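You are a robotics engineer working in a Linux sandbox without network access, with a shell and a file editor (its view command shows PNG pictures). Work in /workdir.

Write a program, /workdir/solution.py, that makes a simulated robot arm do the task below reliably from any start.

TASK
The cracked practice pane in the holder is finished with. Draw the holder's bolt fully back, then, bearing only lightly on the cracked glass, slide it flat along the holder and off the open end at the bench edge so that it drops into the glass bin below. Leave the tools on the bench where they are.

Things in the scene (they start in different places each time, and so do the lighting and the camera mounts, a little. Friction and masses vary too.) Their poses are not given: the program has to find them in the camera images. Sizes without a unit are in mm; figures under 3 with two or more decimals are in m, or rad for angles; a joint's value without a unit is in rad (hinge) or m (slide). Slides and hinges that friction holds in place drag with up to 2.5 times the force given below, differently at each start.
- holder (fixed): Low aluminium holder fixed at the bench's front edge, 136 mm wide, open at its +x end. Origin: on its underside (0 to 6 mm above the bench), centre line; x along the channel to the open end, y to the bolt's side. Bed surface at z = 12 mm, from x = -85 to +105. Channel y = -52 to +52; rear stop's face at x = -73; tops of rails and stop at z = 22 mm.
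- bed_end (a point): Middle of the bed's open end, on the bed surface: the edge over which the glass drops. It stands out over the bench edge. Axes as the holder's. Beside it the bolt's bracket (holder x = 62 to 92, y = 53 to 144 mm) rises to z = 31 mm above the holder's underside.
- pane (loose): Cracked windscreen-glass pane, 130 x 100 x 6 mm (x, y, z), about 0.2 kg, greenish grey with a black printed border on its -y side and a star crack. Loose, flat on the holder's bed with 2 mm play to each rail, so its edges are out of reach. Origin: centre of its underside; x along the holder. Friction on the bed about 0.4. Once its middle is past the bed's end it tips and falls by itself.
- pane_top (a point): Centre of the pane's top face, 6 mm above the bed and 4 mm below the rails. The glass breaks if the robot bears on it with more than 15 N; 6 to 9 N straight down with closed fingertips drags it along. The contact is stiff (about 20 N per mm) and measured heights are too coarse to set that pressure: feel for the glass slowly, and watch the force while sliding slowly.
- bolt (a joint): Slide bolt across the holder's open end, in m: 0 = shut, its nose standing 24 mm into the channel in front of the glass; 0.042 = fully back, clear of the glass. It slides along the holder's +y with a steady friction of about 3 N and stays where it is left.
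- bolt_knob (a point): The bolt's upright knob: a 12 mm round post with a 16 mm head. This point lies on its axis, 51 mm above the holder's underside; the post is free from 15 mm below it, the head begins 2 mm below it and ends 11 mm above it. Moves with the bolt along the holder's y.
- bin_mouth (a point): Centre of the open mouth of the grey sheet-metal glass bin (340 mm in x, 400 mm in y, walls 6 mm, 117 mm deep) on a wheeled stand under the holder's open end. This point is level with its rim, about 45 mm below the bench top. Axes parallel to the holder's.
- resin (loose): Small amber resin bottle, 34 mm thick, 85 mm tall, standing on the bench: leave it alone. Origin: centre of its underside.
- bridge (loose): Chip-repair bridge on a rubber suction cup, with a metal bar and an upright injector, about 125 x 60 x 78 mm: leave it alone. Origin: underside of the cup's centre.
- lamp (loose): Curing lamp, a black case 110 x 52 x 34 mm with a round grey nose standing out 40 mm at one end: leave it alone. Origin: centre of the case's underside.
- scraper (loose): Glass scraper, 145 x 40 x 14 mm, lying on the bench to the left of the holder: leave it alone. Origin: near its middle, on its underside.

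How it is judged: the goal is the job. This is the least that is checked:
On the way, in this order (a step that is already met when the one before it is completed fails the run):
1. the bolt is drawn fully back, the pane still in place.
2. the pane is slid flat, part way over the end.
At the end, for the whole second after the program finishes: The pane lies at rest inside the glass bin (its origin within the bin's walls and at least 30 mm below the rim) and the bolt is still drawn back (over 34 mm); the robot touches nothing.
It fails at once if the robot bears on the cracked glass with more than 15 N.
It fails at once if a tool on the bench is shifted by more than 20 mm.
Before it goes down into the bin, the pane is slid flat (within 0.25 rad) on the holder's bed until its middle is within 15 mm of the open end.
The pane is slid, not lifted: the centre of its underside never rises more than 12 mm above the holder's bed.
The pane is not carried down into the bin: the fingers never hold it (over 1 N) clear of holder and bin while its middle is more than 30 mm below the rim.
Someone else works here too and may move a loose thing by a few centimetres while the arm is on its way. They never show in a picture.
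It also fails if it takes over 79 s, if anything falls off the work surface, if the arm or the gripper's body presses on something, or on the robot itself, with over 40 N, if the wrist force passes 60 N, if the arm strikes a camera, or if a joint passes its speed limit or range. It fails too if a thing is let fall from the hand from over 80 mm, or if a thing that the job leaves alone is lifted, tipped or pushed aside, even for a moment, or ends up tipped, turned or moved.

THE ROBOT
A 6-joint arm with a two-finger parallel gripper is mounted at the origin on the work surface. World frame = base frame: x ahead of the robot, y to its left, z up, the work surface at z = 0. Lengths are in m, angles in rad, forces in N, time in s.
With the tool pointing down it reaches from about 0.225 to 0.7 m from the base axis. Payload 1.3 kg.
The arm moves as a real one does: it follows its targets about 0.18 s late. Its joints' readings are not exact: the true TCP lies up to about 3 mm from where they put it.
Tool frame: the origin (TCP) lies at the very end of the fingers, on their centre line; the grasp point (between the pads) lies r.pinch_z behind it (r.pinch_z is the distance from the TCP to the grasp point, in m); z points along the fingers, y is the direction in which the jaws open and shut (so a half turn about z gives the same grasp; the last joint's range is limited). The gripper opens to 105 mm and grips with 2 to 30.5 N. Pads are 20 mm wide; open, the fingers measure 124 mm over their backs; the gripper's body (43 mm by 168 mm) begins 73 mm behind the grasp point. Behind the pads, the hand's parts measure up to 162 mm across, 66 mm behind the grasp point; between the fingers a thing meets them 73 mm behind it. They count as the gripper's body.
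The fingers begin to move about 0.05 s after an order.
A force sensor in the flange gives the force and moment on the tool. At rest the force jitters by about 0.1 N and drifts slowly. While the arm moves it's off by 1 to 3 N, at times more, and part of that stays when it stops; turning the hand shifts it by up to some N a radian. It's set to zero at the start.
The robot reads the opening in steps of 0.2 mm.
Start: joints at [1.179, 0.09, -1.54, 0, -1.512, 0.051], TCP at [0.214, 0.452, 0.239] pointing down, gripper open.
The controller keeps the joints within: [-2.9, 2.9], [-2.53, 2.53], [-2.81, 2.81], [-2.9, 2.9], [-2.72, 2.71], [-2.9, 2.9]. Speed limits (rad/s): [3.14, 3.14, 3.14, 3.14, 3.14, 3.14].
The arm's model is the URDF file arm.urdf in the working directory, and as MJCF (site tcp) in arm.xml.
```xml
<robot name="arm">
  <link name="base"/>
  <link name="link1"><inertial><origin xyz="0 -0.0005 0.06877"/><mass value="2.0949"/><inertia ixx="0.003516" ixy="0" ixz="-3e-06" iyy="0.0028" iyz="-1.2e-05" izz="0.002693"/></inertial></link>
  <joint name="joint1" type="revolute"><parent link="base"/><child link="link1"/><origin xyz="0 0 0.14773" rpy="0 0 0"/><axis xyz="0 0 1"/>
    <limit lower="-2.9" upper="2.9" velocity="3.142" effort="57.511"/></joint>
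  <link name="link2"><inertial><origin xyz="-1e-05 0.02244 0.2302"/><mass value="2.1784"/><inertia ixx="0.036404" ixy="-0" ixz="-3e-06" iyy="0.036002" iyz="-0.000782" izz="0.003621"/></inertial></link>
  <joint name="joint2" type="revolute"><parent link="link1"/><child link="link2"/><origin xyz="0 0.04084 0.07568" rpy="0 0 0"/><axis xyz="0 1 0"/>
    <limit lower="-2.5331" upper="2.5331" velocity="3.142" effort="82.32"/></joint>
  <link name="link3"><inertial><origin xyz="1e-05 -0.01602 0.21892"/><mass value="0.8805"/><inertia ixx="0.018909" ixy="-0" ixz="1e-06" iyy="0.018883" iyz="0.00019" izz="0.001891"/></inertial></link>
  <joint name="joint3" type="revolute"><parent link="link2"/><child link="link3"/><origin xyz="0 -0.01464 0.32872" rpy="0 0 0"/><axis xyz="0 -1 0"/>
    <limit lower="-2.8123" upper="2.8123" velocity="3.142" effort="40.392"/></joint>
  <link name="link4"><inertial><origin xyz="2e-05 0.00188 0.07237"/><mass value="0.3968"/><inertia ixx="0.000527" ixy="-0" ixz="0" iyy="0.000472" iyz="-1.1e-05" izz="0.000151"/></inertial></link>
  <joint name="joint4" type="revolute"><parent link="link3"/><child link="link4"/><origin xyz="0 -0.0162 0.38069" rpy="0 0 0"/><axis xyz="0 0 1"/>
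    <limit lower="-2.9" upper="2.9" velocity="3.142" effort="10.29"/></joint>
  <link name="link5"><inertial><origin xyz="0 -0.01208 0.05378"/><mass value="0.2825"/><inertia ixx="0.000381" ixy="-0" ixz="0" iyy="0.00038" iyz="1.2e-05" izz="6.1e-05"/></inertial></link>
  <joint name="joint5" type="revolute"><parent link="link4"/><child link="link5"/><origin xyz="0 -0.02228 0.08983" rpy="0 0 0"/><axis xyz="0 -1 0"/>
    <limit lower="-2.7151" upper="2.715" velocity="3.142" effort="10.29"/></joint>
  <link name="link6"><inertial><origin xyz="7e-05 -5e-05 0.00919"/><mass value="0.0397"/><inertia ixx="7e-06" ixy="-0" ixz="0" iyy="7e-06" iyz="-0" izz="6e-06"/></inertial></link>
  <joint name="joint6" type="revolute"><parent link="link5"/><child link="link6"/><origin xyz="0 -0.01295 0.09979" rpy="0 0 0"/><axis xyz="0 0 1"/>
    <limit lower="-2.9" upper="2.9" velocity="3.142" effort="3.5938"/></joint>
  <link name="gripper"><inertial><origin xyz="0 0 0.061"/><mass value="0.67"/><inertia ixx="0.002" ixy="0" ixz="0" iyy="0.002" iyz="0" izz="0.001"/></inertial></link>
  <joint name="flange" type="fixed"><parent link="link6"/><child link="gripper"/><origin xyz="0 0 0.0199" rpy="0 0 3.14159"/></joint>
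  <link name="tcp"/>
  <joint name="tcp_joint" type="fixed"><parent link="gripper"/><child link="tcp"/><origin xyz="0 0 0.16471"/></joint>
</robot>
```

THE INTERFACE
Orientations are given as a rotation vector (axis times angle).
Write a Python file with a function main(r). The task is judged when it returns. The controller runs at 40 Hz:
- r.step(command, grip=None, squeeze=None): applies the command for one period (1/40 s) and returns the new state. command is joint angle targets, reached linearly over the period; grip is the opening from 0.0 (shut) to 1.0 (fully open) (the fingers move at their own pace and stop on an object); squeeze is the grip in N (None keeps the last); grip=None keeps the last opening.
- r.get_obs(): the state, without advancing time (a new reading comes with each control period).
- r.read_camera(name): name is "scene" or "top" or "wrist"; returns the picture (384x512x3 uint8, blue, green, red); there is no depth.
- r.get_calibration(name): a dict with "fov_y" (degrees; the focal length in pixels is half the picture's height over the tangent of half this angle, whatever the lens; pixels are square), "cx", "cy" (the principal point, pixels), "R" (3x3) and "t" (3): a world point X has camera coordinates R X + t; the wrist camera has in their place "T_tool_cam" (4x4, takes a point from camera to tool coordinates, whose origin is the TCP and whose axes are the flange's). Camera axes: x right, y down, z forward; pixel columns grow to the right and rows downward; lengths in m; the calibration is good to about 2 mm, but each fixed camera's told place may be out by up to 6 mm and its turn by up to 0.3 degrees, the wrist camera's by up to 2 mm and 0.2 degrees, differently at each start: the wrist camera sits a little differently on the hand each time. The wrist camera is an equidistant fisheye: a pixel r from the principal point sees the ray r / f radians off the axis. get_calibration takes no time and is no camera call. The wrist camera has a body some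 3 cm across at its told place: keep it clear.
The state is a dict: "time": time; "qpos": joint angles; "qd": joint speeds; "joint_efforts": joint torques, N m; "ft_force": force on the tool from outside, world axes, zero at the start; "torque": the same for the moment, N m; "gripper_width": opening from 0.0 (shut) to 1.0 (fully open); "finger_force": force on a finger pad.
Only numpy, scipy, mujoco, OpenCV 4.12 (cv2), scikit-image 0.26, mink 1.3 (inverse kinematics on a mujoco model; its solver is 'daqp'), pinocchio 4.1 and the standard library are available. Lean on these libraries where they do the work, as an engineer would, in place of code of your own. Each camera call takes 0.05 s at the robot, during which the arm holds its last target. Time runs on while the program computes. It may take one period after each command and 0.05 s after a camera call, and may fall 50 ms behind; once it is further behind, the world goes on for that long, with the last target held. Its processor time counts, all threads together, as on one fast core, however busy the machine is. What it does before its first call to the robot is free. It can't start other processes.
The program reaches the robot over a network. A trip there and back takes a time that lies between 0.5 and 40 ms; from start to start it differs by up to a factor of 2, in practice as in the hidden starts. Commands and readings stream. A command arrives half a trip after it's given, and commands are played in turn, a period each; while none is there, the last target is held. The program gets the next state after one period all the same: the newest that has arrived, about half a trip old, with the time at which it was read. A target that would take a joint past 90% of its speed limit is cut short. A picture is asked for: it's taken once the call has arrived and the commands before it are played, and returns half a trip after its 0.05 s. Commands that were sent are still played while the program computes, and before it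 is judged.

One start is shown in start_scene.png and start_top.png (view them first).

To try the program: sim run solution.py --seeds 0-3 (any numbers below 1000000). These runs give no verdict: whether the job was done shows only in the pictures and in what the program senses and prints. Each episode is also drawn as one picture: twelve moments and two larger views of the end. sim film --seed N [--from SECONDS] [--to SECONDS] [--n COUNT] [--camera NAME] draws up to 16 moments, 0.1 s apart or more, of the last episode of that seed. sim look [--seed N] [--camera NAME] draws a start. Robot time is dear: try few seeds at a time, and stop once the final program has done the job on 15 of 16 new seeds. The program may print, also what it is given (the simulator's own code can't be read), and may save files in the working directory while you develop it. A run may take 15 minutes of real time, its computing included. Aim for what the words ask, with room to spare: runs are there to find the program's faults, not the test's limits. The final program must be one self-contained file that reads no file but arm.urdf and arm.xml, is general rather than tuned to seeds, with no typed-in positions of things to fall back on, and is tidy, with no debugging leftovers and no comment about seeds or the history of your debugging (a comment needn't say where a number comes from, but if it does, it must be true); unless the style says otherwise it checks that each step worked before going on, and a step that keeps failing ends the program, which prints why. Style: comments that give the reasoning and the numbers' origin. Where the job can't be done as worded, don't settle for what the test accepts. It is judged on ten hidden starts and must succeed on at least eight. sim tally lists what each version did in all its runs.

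View /workdir/start_scene.png

View /workdir/start_top.png

```bash
cd /workdir; ls -la; cat arm.xml; sim --help; nproc; python -V
```

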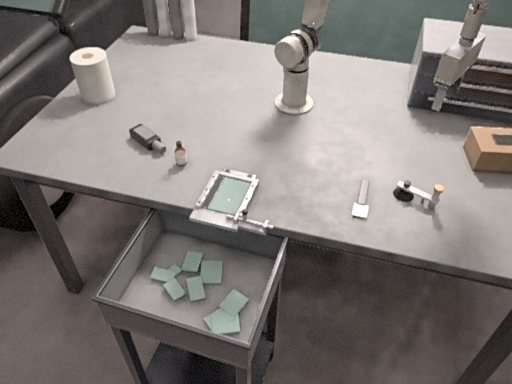

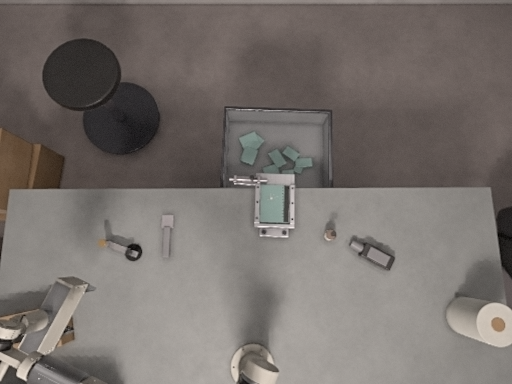

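```text
total 516
drwxr-xr-x  3 agent agent   4096 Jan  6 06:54 .
drwxr-xr-x 23 root  root    4096 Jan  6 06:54 ..
-rw-r--r--  1 agent agent   3019 Jan  1  1970 arm.urdf
-rw-r--r--  1 agent agent   2062 Jan  1  1970 arm.xml
drwxr-xr-x  2 agent agent   4096 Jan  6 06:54 pics
-rw-r--r--  1 agent agent 271962 Jan  1  1970 start_scene.png
-rw-r--r--  1 agent agent 232479 Jan  1  1970 start_top.png
<mujoco model="arm">
  <compiler angle="radian" eulerseq="XYZ"/>
  <worldbody>
    <body name="link1" pos="0 0 0.14773" euler="0 0 0">
      <joint name="joint1" axis="0 0 1" range="-2.9 2.9" armature="0.947"/>
      <inertial pos="0 -0.0005 0.06877" mass="2.0949" fullinertia="0.003516 0.0028 0.002693 0 -3e-06 -1.2e-05"/>
      <body name="link2" pos="0 0.04084 0.07568" euler="0 0 0">
        <joint name="joint2" axis="0 1 0" range="-2.5331 2.5331" armature="1.65"/>
        <inertial pos="-1e-05 0.02244 0.2302" mass="2.1784" fullinertia="0.036404 0.036002 0.003621 -0 -3e-06 -0.000782"/>
        <body name="link3" pos="0 -0.01464 0.32872" euler="0 0 0">
          <joint name="joint3" axis="0 -1 0" range="-2.8123 2.8123" armature="0.633"/>
          <inertial pos="1e-05 -0.01602 0.21892" mass="0.8805" fullinertia="0.018909 0.018883 0.001891 -0 1e-06 0.00019"/>
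          <body name="link4" pos="0 -0.0162 0.38069" euler="0 0 0">
            <joint name="joint4" axis="0 0 1" range="-2.9 2.9" armature="0.0417"/>
            <inertial pos="2e-05 0.00188 0.07237" mass="0.3968" fullinertia="0.000527 0.000472 0.000151 -0 0 -1.1e-05"/>
            <body name="link5" pos="0 -0.02228 0.08983" euler="0 0 0">
              <joint name="joint5" axis="0 -1 0" range="-2.7151 2.715" armature="0.0394"/>
              <inertial pos="0 -0.01208 0.05378" mass="0.2825" fullinertia="0.000381 0.00038 6.1e-05 -0 0 1.2e-05"/>
              <body name="link6" pos="0 -0.01295 0.09979" euler="0 0 0">
                <joint name="joint6" axis="0 0 1" range="-2.9 2.9" armature="0.00648"/>
                <inertial pos="7e-05 -5e-05 0.00919" mass="0.0397" fullinertia="7e-06 7e-06 6e-06 -0 0 -0"/>
                <body name="gripper" pos="0 0 0.0199" euler="0 0 3.14159">
                  <inertial pos="0 0 0.061" mass="0.67" diaginertia="0.002 0.002 0.001"/>
                  <site name="tcp" pos="0 0 0.16471"/>
                </body>
              </body>
            </body>
          </body>
        </body>
      </body>
    </body>
  </worldbody>
</mujoco>usage: sim [-h] {run,look,film,tally} ...

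positional arguments:
  {run,look,film,tally}

options:
  -h, --help            show this help message and exit
4
Python 3.13.15
```

```bash
cd /workdir; for c in run look film tally; do sim $c -h; done; sim look --seed 1 --camera top; sim look --seed 2 --camera wrist; ls pics
```

```bash
cd /workdir; python -c "
import cv2
a=cv2.imread('start_top.png');b=cv2.imread('start_scene.png');print(a.shape)
A=cv2.resize(a[155:255,215:315],None,fx=8,fy=8,interpolation=cv2.INTER_CUBIC)
B=cv2.resize(b[150:250,180:280],None,fx=8,fy=8,interpolation=cv2.INTER_CUBIC)
cv2.imwrite('/tmp/z.png',cv2.hconcat([A,B]))"
```

View /tmp/z.png

```text
usage: sim run [-h] [--seeds SEEDS] [--film] program

positional arguments:
  program

options:
  -h, --help     show this help message and exit
  --seeds SEEDS
  --film
usage: sim look [-h] [--seed SEED] [--camera CAMERA]

options:
  -h, --help       show this help message and exit
  --seed SEED
  --camera CAMERA
usage: sim film [-h] [--seed SEED] [--from START] [--to STOP] [--n N]
                [--camera CAMERA]

options:
  -h, --help       show this help message and exit
  --seed SEED
  --from START
  --to STOP
  --n N
  --camera CAMERA
usage: sim tally [-h] [program]

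positional arguments:
  program

options:
  -h, --help  show this help message and exit
picture: /workdir/pics/look_1.png
picture: /workdir/pics/look_2.png
look_1.png
look_2.png
```

```text
(384, 512, 3)
```

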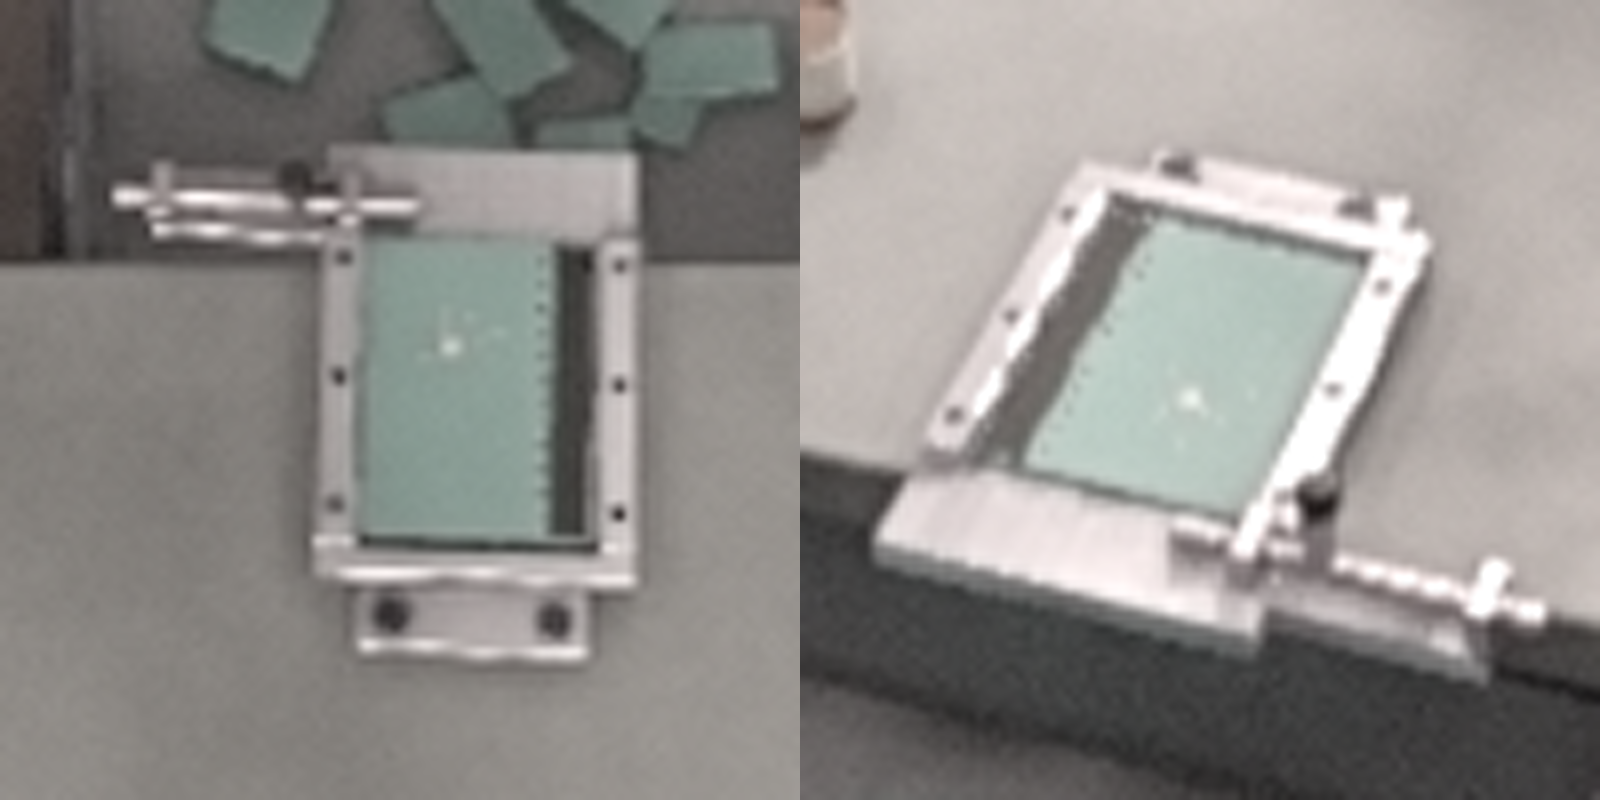

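```bash
cd /workdir; for s in 3 4 5 6 7 8 9 10; do sim look --seed $s --camera top; done; python -c "
import cv2
for i in range(1,11): print(cv2.imread(f'pics/look_{i}.png').shape)
I=[cv2.imread(f'pics/look_{i}.png') for i in range(1,11)]
I=[cv2.resize(a,(512,384)) for a in I[:9]]
cv2.imwrite('/tmp/z.png',cv2.vconcat([cv2.hconcat(I[i:i+3]) for i in (0,3,6)]))"
```

View /tmp/z.png

```text
picture: /workdir/pics/look_3.png
picture: /workdir/pics/look_4.png
picture: /workdir/pics/look_5.png
picture: /workdir/pics/look_6.png
picture: /workdir/pics/look_7.png
picture: /workdir/pics/look_8.png
picture: /workdir/pics/look_9.png
picture: /workdir/pics/look_10.png
(384, 512, 3)
(384, 512, 3)
(384, 512, 3)
(384, 512, 3)
(384, 512, 3)
(384, 512, 3)
(384, 512, 3)
(384, 512, 3)
(384, 512, 3)
(384, 512, 3)
```

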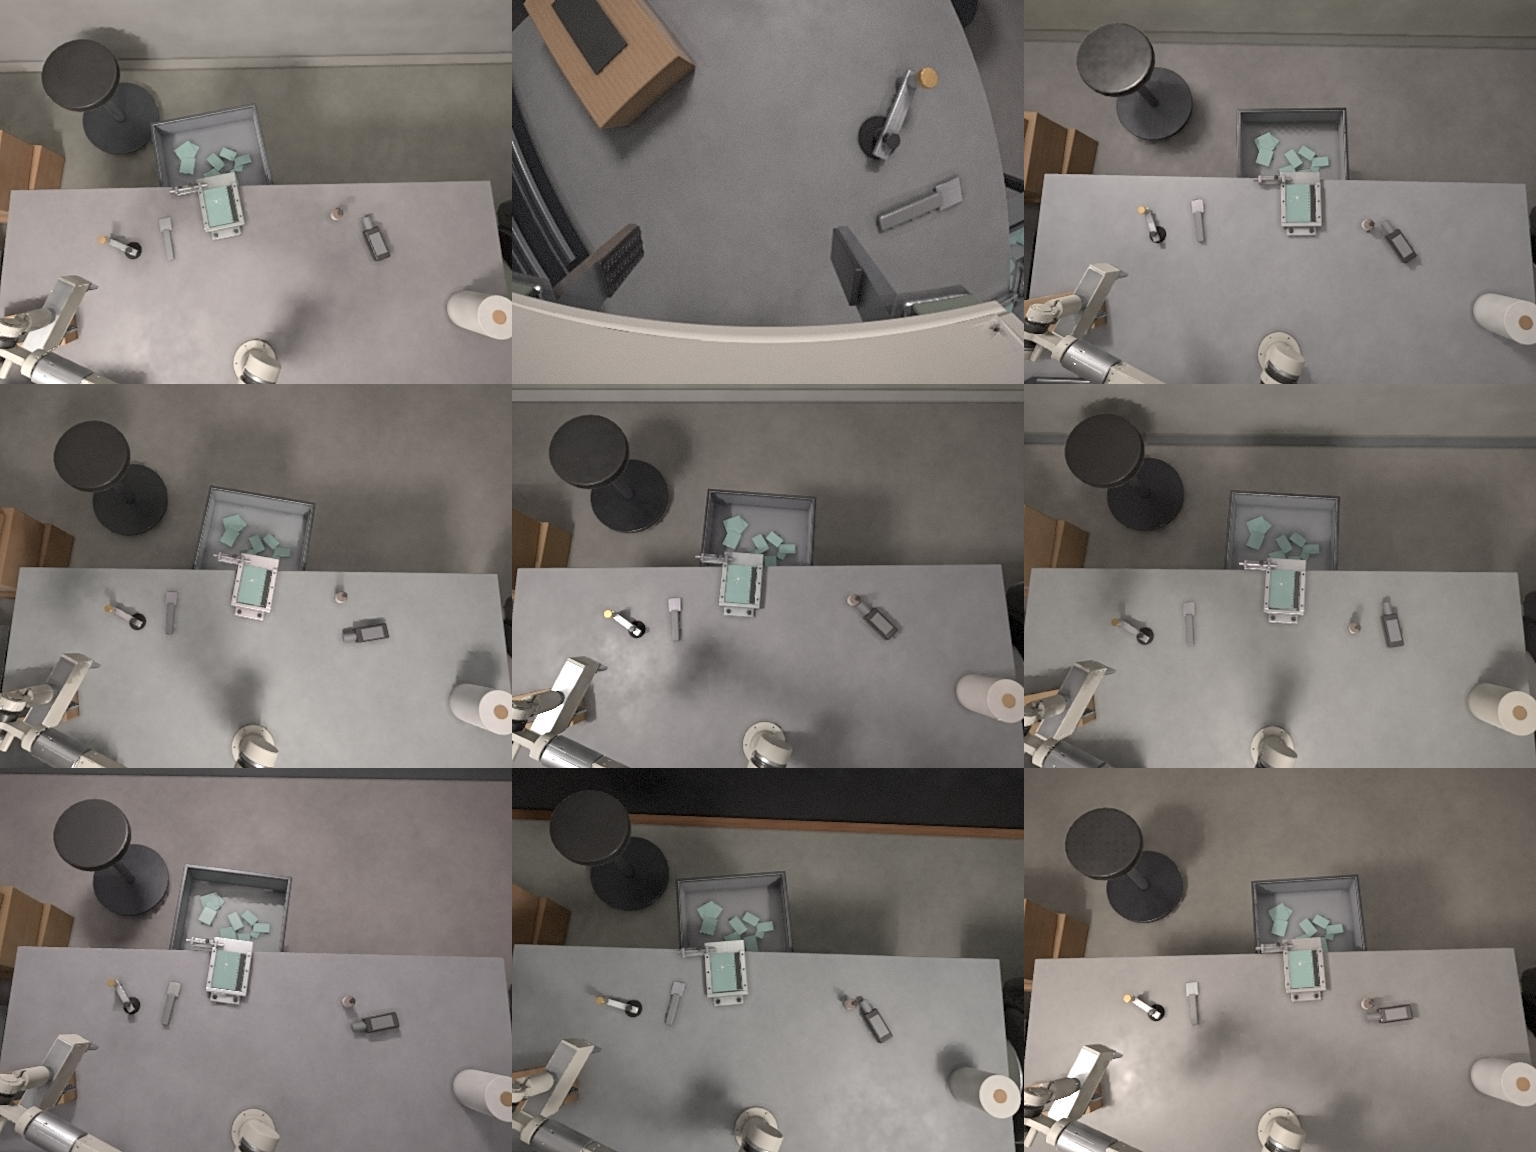

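```bash
cd /workdir; mkdir -p dev; cat > dev/p0.py <<'E'
import numpy as np, pickle, cv2
def main(r):
    np.set_printoptions(precision=4,suppress=True)
    print(r.pinch_z, r.get_obs(), [a for a in dir(r) if a[0]!='_'])
    d={}
    for n in ('top','scene','wrist'):
        print(n,r.get_calibration(n)); d[n]=(r.get_calibration(n),r.read_camera(n))
    pickle.dump(d,open('dev/p0.pkl','wb'))
E
sim run dev/p0.py --seeds 0; python -c "
import mujoco,numpy as np
m=mujoco.MjModel.from_xml_path('arm.xml');d=mujoco.MjData(m);d.qpos[:]=[1.179, 0.09, -1.54, 0, -1.512, 0.051];mujoco.mj_forward(m,d);print(d.site_xpos,d.site_xmat.reshape(3,3))"; ls dev
```

```text
seed 0: ran (1.47 s)
  peaks (forces smoothed over 0.04 s; joint_speed as a share of its limit): {'wrist_N': 0.01, 'joint_speed': 0.0}
  printed:
    0.0115 {'time': 0.0, 'qpos': array([ 1.1795,  0.0909, -1.5418,  0.0001, -1.5115,  0.0505]), 'qd': array([ 0.    , -0.0008, -0.0002, -0.0001, -0.0024, -0.0005]), 'joint_efforts': array([  0.0375, -11.6647,   8.2482,  -0.3822,  -0.0185,   0.0184]), 'ft_force': array([0., 0., 0.]), 'torque': array([-0.0001, -0.0012,  0.0007]), 'finger_force': 0.0, 'gripper_width': 1.0003045878545593} ['MotionError', 'get_calibration', 'get_obs', 'pinch_z', 'read_camera', 'step']
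    top {'fov_y': 58.418537178517, 'cx': 251.85897034617537, 'cy': 193.7800831819078, 'R': array([[-0.0073, -1.    ,  0.0018],
           [-0.9849,  0.0069, -0.1731],
           [ 0.173 , -0.003 , -0.9849]]), 't': array([-0.0042,  0.5424,  1.088 ])}
    scene {'fov_y': 45.735253063519856, 'cx': 251.54231556040702, 'cy': 190.21974930961974, 'R': array([[-0.2827,  0.9592,  0.0071],
           [ 0.6947,  0.2098, -0.6881],
           [-0.6615, -0.1895, -0.7256]]), 't': array([ 0.1406, -0.3452,  1.6247])}
    wrist {'fov_y': 65.70646984690485, 'cx': 254.88925912090897, 'cy': 189.3500810125936, 'T_tool_cam': array([[ 0.0011, -0.9678, -0.2516,  0.0658],
           [ 1.    ,  0.0009,  0.0006,  0.0174],
           [-0.0004, -0.2516,  0.9678, -0.1433],
           [ 0.    ,  0.    ,  0.    ,  1.    ]])}
1 run
[[0.21390856 0.45166925 0.23855936]] [[ 4.28465348e-01  9.03558200e-01 -1.55544913e-04]
 [ 9.03558122e-01 -4.28465376e-01 -3.76479573e-04]
 [-4.06816815e-04  2.07645822e-05 -9.99999917e-01]]
p0.pkl
p0.py
```

```bash
cd /workdir; cat > dev/base.py <<'E'
import numpy as np, cv2, mujoco, pickle, time
from scipy.spatial.transform import Rotation as Rot
DT=1/40
class Arm:
    def __init__(s,r):
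        s.m=mujoco.MjModel.from_xml_path('arm.xml'); s.d=mujoco.MjData(s.m); s.r=r
        s.obs=r.get_obs(); s.q=np.array(s.obs['qpos']); s.p,s.R=s.fk(s.q); s.log=[]
    def fk(s,q):
        s.d.qpos[:]=q; mujoco.mj_kinematics(s.m,s.d); mujoco.mj_comPos(s.m,s.d)
        return s.d.site_xpos[0].copy(), s.d.site_xmat[0].reshape(3,3).copy()
    def ik(s,p,R,q):
        q=q.copy(); J=np.zeros((6,6))
        for _ in range(30):
            pc,Rc=s.fk(q); e=np.r_[p-pc,Rot.from_matrix(R@Rc.T).as_rotvec()]
            if np.abs(e).max()<1e-7: break
            mujoco.mj_jacSite(s.m,s.d,J[:3],J[3:],0)
            dq=np.linalg.solve(J.T@J+1e-6*np.eye(6),J.T@e); q+=dq*min(1,.3/np.abs(dq).max())
        return q
    def step(s,**k):
        s.obs=s.r.step(s.q,**k); s.log.append((s.q.copy(),s.obs))
    def joint(s,p,R,T,**k):
        q0=s.q; q1=s.ik(p,R,q0); n=int(T/DT)
        for i in range(1,n+1):
            u=i/n; s.q=q0+(q1-q0)*(10*u**3-15*u**4+6*u**5); s.step(**k)
        s.p,s.R=p,R
    def wait(s,T,**k):
        for _ in range(int(T/DT)): s.step(**k)
def down(yaw):
    c,s=np.cos(yaw),np.sin(yaw); return np.array([[c,s,0],[s,-c,0],[0,0,-1.]])
def coarse(img,c):
    f=192/np.tan(np.radians(c['fov_y'])/2)
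    b=cv2.GaussianBlur(img,(3,3),0).astype(float)
    g=(b[...,1]-b[...,2])/(b[...,1]+b[...,2]+10)
    n,l,st,_=cv2.connectedComponentsWithStats((g>0.05).astype(np.uint8))
    best=None
    for i in range(1,n):
        if st[i,4]<200: continue
        v,u=np.nonzero(l==i); ray=np.c_[(u-c['cx'])/f,(v-c['cy'])/f,np.ones(len(u))]@c['R']; o=-c['R'].T@c['t']
        P=o+ray*((0.021-o[2])/ray[:,2])[:,None]
        (x,y),(w,h),a=cv2.minAreaRect((P[:,:2]*1000).astype(np.float32)); a=np.radians(a)
        if w<h: w,h,a=h,w,a+np.pi/2
        a=(a+np.pi/2)%np.pi-np.pi/2
        sc=abs(w-130)+abs(h-80)+50*abs(a)
        print('cand',x,y,w,h,a)
        if best is None or sc<best[0]: best=(sc,x/1000,y/1000,a)
    return best[1:]
E
cat dev/base.py > dev/p1.py; cat >> dev/p1.py <<'E'
def main(r):
    a=Arm(r); D={'cal':{n:r.get_calibration(n) for n in('top','scene','wrist')},'top':r.read_camera('top'),'scene':r.read_camera('scene'),'views':[]}
    x,y,yaw=coarse(D['top'],D['cal']['top']); D['coarse']=(x,y,yaw)
    R=down(yaw); Rz=Rot.from_euler('z',yaw).as_matrix(); o=np.array([x,y,0])
    for T,p,g in ((2.2,(0.0,0.0,0.16),1),(0.9,(0.04,0.10,0.13),1),(0.9,(0.0,0.0,0.09),0)):
        a.joint(o+Rz@p,R,T,grip=g); a.wait(0.6)
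        im=r.read_camera('wrist'); D['views'].append((im,a.fk(a.obs['qpos']))); print(a.q.round(2),a.obs['ft_force'],a.fk(a.obs['qpos'])[0]-a.p)
    D['log']=a.log
    pickle.dump(D,open('dev/v_%d.pkl'%(abs(int(y*1e5))),'wb'))
E
sim run dev/p1.py --seeds 0,1,4,9; ls dev
```

```text
seed 0: ran (7.34 s)
  peaks (forces smoothed over 0.04 s; joint_speed as a share of its limit): {'wrist_N': 0.66, 'joint_speed': 0.33}
  printed:
    cand 735.6072998046875 -3.7256240844726562 100.69110107421875 64.7505874633789 -0.1078460399233041
    cand 664.7225952148438 -156.99697875976562 88.71681213378906 78.05059814453125 -0.06925523783140175
    cand 666.6670532226562 -79.35466766357422 81.76649475097656 49.50223159790039 -0.516980953447506
    cand 521.8165893554688 -43.788330078125 114.51934051513672 68.16293334960938 -0.2026513789368165
    [-0.04  0.19 -1.59 -0.   -1.35  0.17] [ 5.34672773 -6.04013926 -0.01019321] [3.24848240e-05 2.21384048e-04 6.65565801e-05]
    [ 0.12  0.39 -1.42  0.   -1.33  0.33] [ 4.83614349 -5.95605197 -0.13433592] [-4.49717541e-05 -1.99925768e-04  6.78600570e-05]
    [-0.04  0.26 -1.68  0.   -1.21  0.17] [ 5.52735458 -5.69277988  0.01973241] [1.65406504e-04 1.39416648e-04 4.45207291e-05]
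seed 1: ran (7.35 s)
  peaks (forces smoothed over 0.04 s; joint_speed as a share of its limit): {'wrist_N': 0.68, 'joint_speed': 0.24}
  printed:
    cand 680.0435791015625 239.75079345703125 99.6143569946289 64.79719543457031 -0.19090856958427516
    cand 666.0287475585938 87.85066986083984 140.03488159179688 76.98774719238281 -1.4142288865720563
    cand 502.9092712402344 124.42942810058594 119.87171173095703 71.07521057128906 0.18423092617749726
    [ 0.29  0.18 -1.61 -0.   -1.35  0.11] [-4.1963226   0.1651558  -0.24894311] [-4.28262533e-05  1.62726217e-04  4.03112179e-05]
    [ 0.46  0.36 -1.46  0.   -1.32  0.27] [-4.10392221 -0.92950668 -0.11335082] [ 4.54964937e-05 -1.94988618e-04  1.04266315e-04]
    [ 0.29  0.24 -1.7   0.   -1.2   0.11] [-4.25477145 -0.26731666  0.18473164] [8.27095914e-05 1.90094359e-04 3.89745497e-05]
seed 4: ran (7.35 s)
  peaks (forces smoothed over 0.04 s; joint_speed as a share of its limit): {'wrist_N': 0.64, 'joint_speed': 0.3}
  printed:
    cand 719.3538208007812 79.63058471679688 99.34503173828125 65.65841674804688 -0.08582262981473043
    cand 520.5012817382812 12.157707214355469 112.59117889404297 66.16993713378906 -0.16551612753869716
    [ 0.07  0.19 -1.6   0.   -1.35  0.24] [0.4066639  4.59338862 0.51097914] [1.25146717e-05 1.92759943e-04 5.06049455e-05]
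    [ 0.22  0.4  -1.41  0.   -1.33  0.39] [0.31057173 3.44887441 0.05193649] [-2.62204399e-05 -1.74274523e-04  1.03211546e-04]
    [ 0.07  0.25 -1.69  0.   -1.21  0.24] [0.69572236 4.45488103 0.08762668] [1.66761409e-04 1.43918903e-04 5.11926154e-05]
seed 9: ran (7.35 s)
  peaks (forces smoothed over 0.04 s; joint_speed as a share of its limit): {'wrist_N': 0.73, 'joint_speed': 0.35}
  printed:
    cand 709.54931640625 -10.16802978515625 95.98101043701172 60.090675354003906 -0.3192353835547248
    cand 528.6300659179688 -87.55815124511719 111.24945831298828 64.78973388671875 0.04686274688525649
    [-0.12  0.23 -1.55  0.   -1.36 -0.16] [-2.235603   -0.99722831  0.04945101] [6.33303191e-05 2.43741578e-04 7.50246362e-05]
    [ 0.07  0.34 -1.49  0.   -1.31  0.02] [-2.41871264 -1.62963708 -0.3285341 ] [-8.72795545e-06 -2.36468488e-04  6.96036007e-05]
    [-0.12  0.29 -1.64  0.   -1.21 -0.16] [-1.77881116 -1.55837248 -0.29872938] [1.19299847e-04 1.49943538e-04 7.10068633e-05]
seed 0 drawn, picture: /workdir/pics/film_5_0.png
seed 1 drawn, picture: /workdir/pics/film_5_1.png
seed 4 drawn, picture: /workdir/pics/film_5_4.png
seed 9 drawn, picture: /workdir/pics/film_5_9.png
4 run
base.py
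p0.pkl
p0.py
p1.py
v_1215.pkl
v_12442.pkl
v_4378.pkl
v_8755.pkl
```

```bash
cd /workdir; python -c "
import cv2,pickle,glob
R=[]
for f in sorted(glob.glob('dev/v_*.pkl')):
    D=pickle.load(open(f,'rb')); R.append(cv2.hconcat([v[0] for v in D['views']]))
cv2.imwrite('/tmp/z.png',cv2.vconcat(R))"
```

View /tmp/z.png

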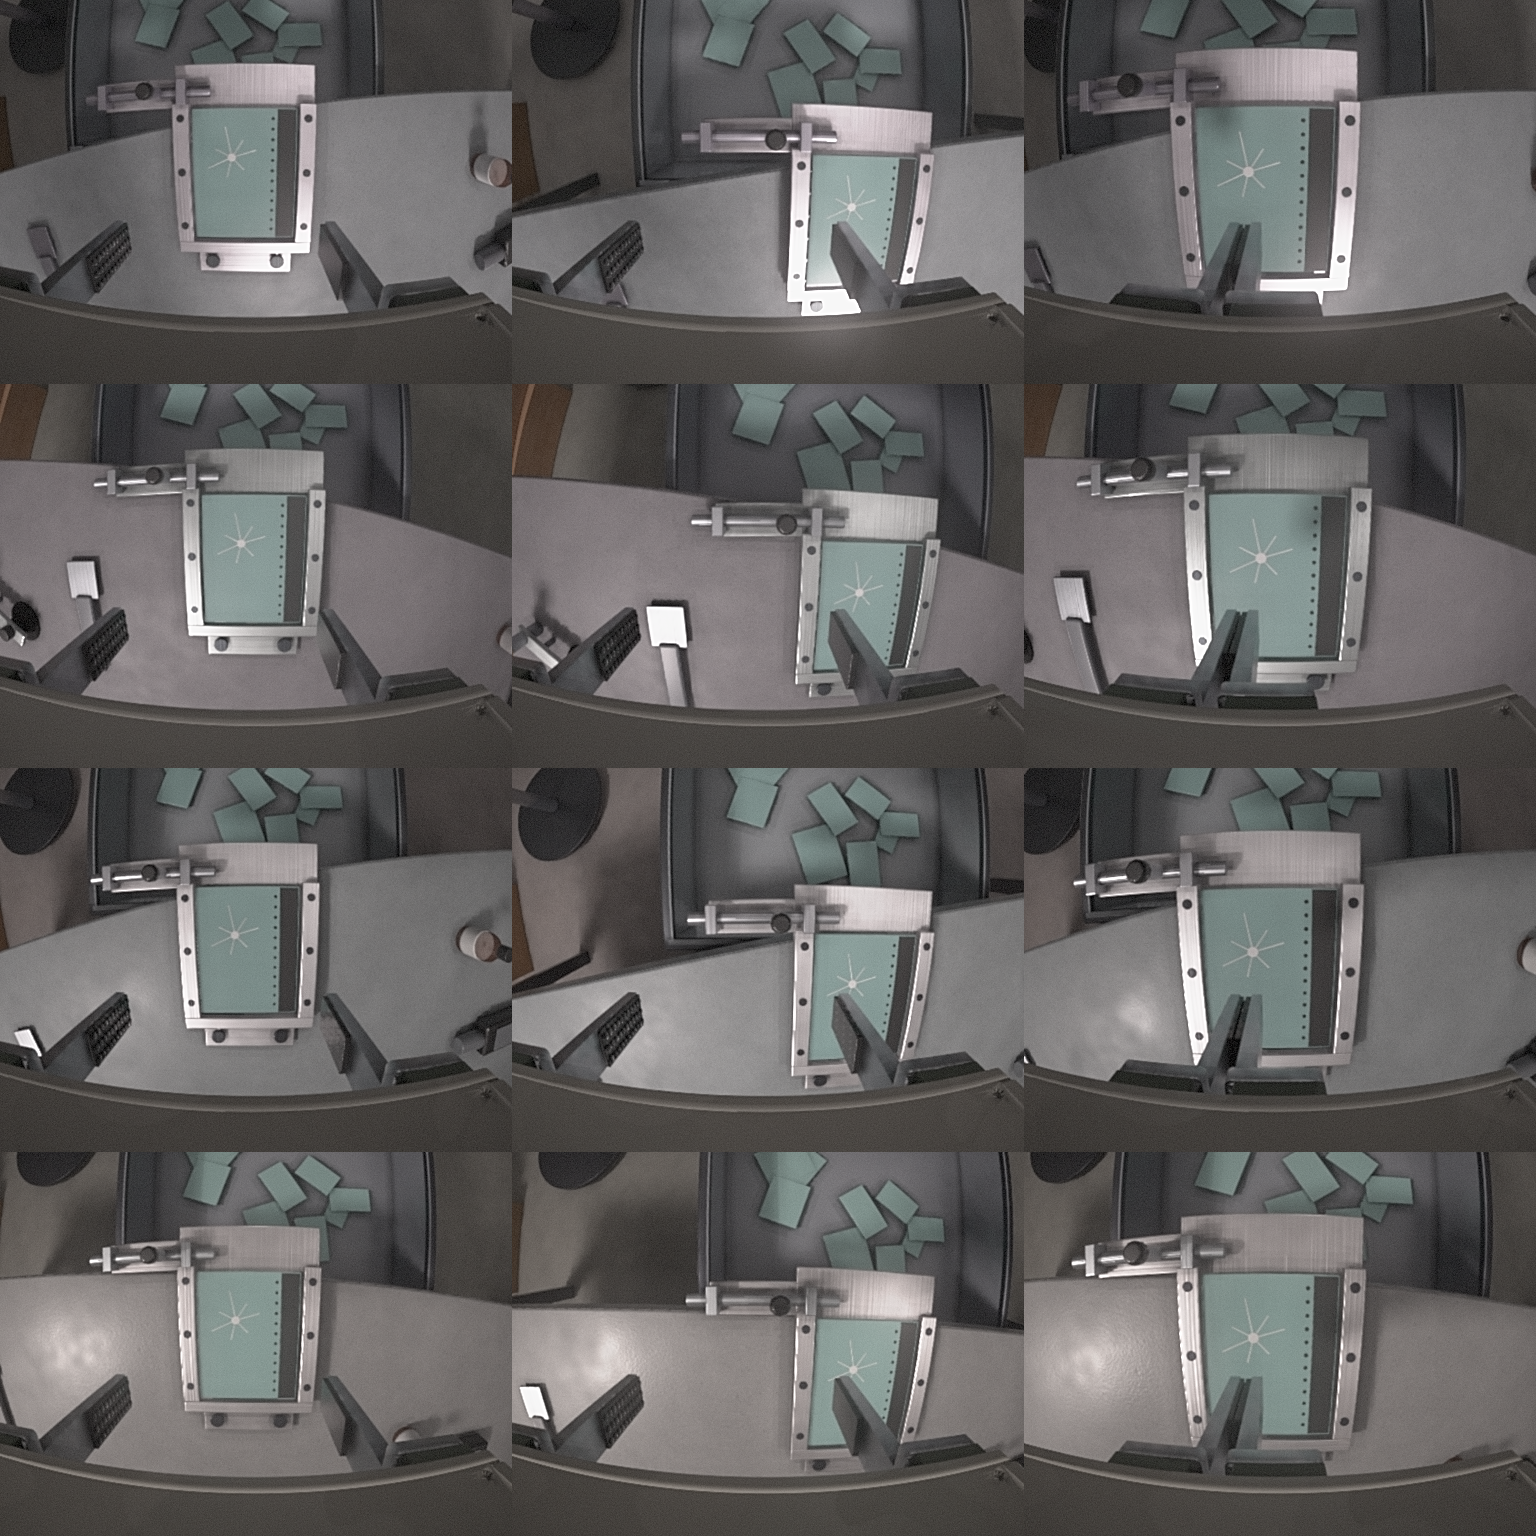

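```bash
cd /workdir; cat > dev/a1.py <<'E'
import sys; sys.path.insert(0,'dev')
from base import *
import glob
np.set_printoptions(precision=1,suppress=True,linewidth=150)
def cam(D,i):
    im,(p,R)=D['views'][i]; c=D['cal']['wrist']; T=c['T_tool_cam']
    return im,R@T[:3,:3],p+R@T[:3,3],192/np.tan(np.radians(c['fov_y'])/2),np.array([c['cx'],c['cy']])
def proj(C,P):
    _,R,o,f,c=C; X=(P-o)@R; r=np.hypot(X[...,0],X[...,1]); return c+X[...,:2]*(f*np.arctan2(r,X[...,2])/np.maximum(r,1e-9))[...,None]
def rect(C,pose,z,s=2):
    x,y,a=pose; X,Y=np.meshgrid(np.arange(140,-120,-1/s)/1e3,np.arange(170,-90,-1/s)/1e3,indexing='ij')
    P=np.stack([x+X*np.cos(a)-Y*np.sin(a),y+X*np.sin(a)+Y*np.cos(a),z+0*X],-1); uv=proj(C,P).astype(np.float32)
    return cv2.remap(C[0],uv[...,0],uv[...,1],cv2.INTER_CUBIC)
if __name__=='__main__':
  R=[]
  for f in sorted(glob.glob('dev/v_*.pkl'))[:3]:
    D=pickle.load(open(f,'rb')); R.append(cv2.hconcat([rect(cam(D,i),D['coarse'],.025) for i in range(3)]))
  cv2.imwrite('/tmp/z.png',cv2.vconcat(R))
E
python dev/a1.py
```

View /tmp/z.png

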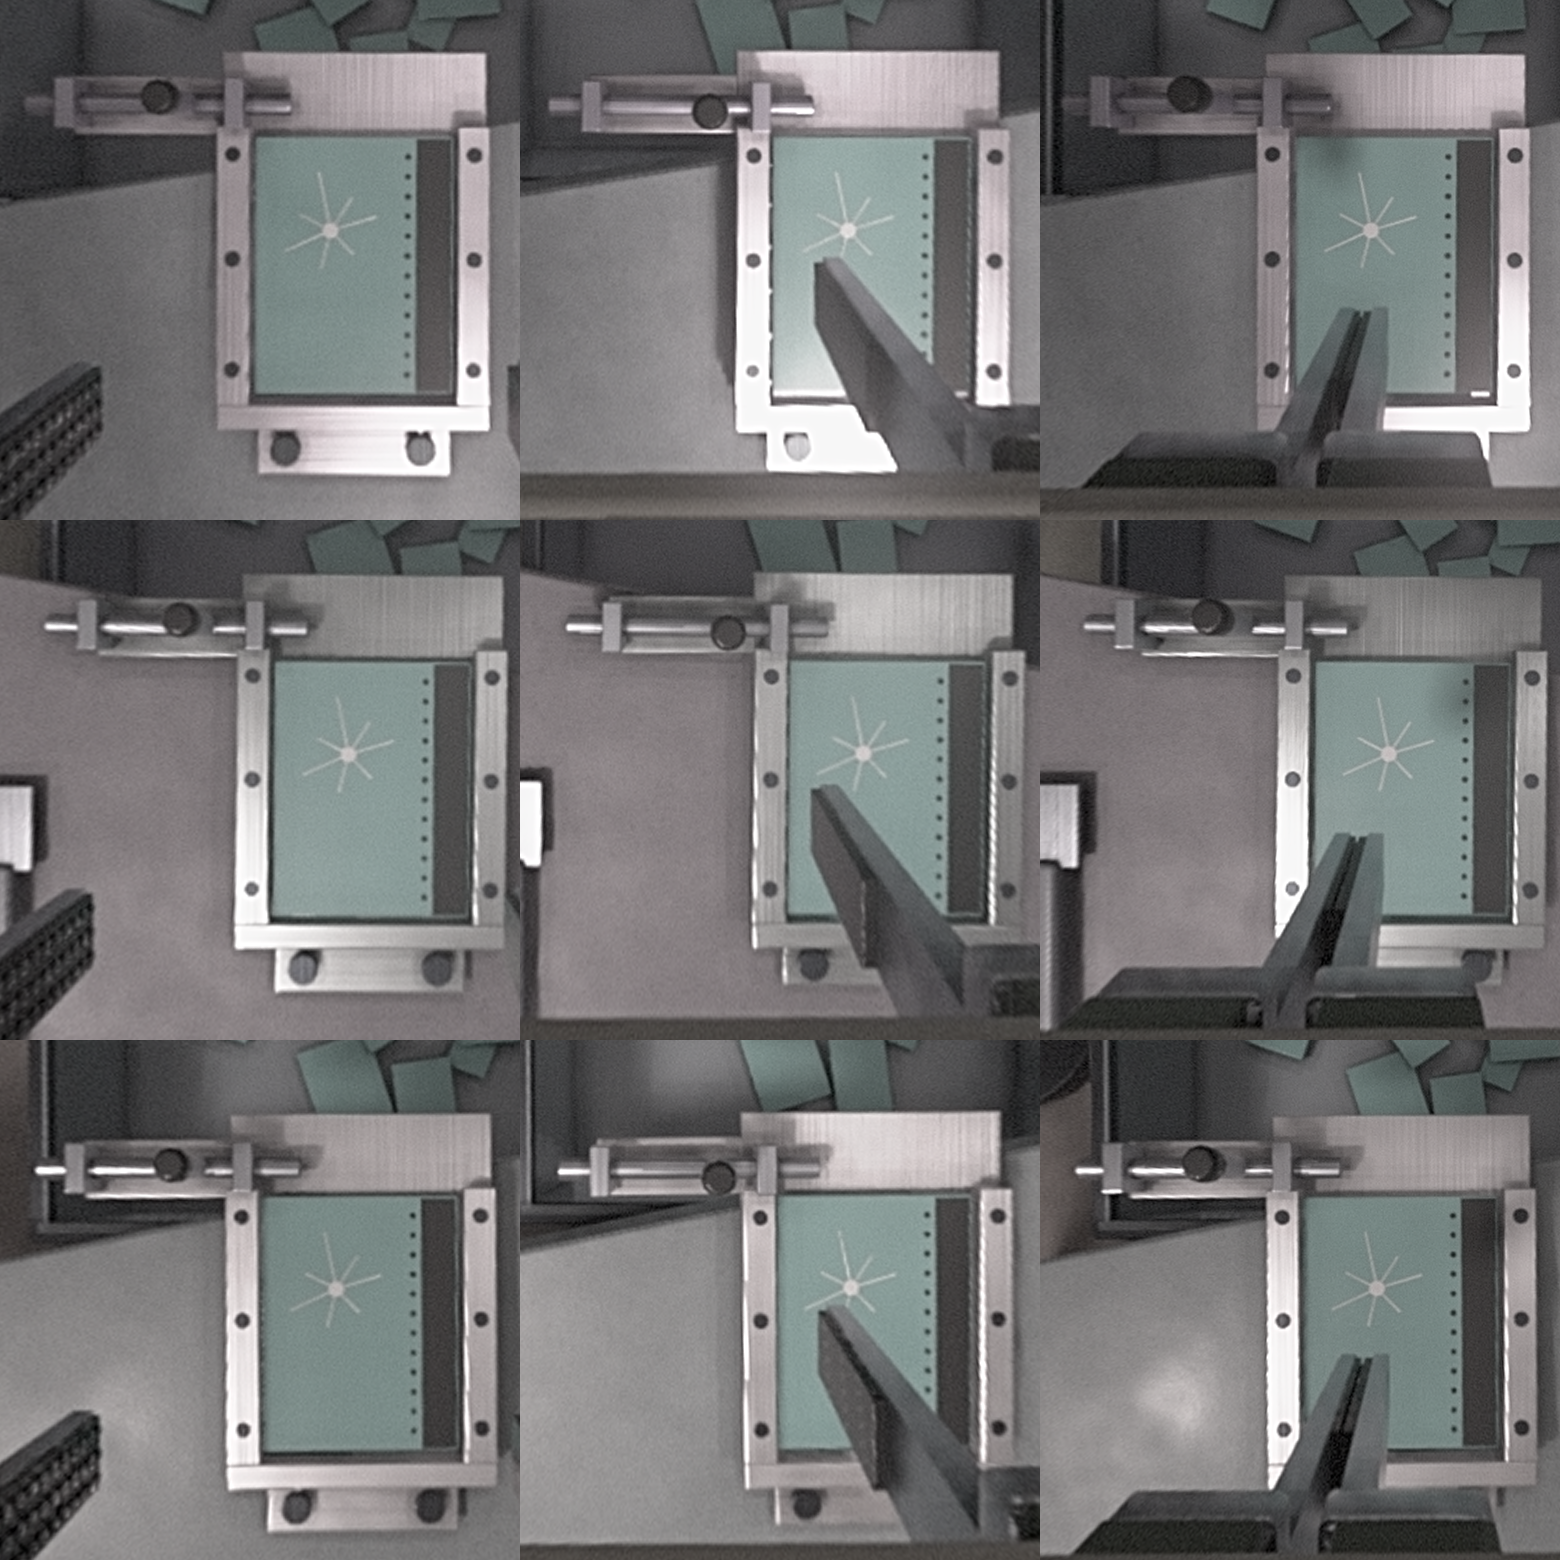

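```bash
cd /workdir; python -c "import matplotlib; print(matplotlib.__version__)"; cat > dev/plot.py <<'E'
import numpy as np, cv2
def plot(t,Y,title,W=1500,H=260):
    Y=np.array(Y).reshape(len(t),-1); t=np.array(t); im=np.full((H,W,3),255,np.uint8)
    lo,hi=Y.min(),Y.max()+1e-9; sx=lambda t_:50+(t_-t[0])/(t[-1]-t[0])*(W-60); sy=lambda y:H-18-(y-lo)/(hi-lo)*(H-30)
    st=10**np.floor(np.log10((hi-lo)/2)); st*=1 if (hi-lo)/st<9 else 2
    for y in np.arange(np.ceil(lo/st)*st,hi,st):
        cv2.line(im,(50,int(sy(y))),(W,int(sy(y))),(225,)*3); cv2.putText(im,'%.3g'%y,(0,int(sy(y))+4),0,.4,(0,0,0))
    for x in np.arange(np.ceil(t[0]),t[-1],1 if t[-1]-t[0]<30 else 2):
        cv2.line(im,(int(sx(x)),0),(int(sx(x)),H-18),(225,)*3); cv2.putText(im,'%d'%x,(int(sx(x))-5,H-4),0,.4,(0,0,0))
    for k in range(Y.shape[1]): cv2.polylines(im,[np.c_[sx(t),sy(Y[:,k])].astype(np.int32)],False,[(0,0,220),(0,160,0),(220,0,0),(0,0,0),(200,0,200),(0,160,200)][k],1,cv2.LINE_AA)
    cv2.putText(im,title,(60,12),0,.45,(0,0,0)); return im
E
python - <<'E'
import sys; sys.path.insert(0,'dev')
from plot import *; import pickle,glob
R=[]
for f in sorted(glob.glob('dev/v_*.pkl')):
    L=pickle.load(open(f,'rb'))['log']; R.append(plot([o['time'] for _,o in L],[o['ft_force'] for _,o in L],f))
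cv2.imwrite('/tmp/z.png',cv2.vconcat(R))
E
```

View /tmp/z.png

```text
Traceback (most recent call last):
  File "<string>", line 1, in <module>
    import matplotlib; print(matplotlib.__version__)
    ^^^^^^^^^^^^^^^^^
ModuleNotFoundError: No module named 'matplotlib'
```

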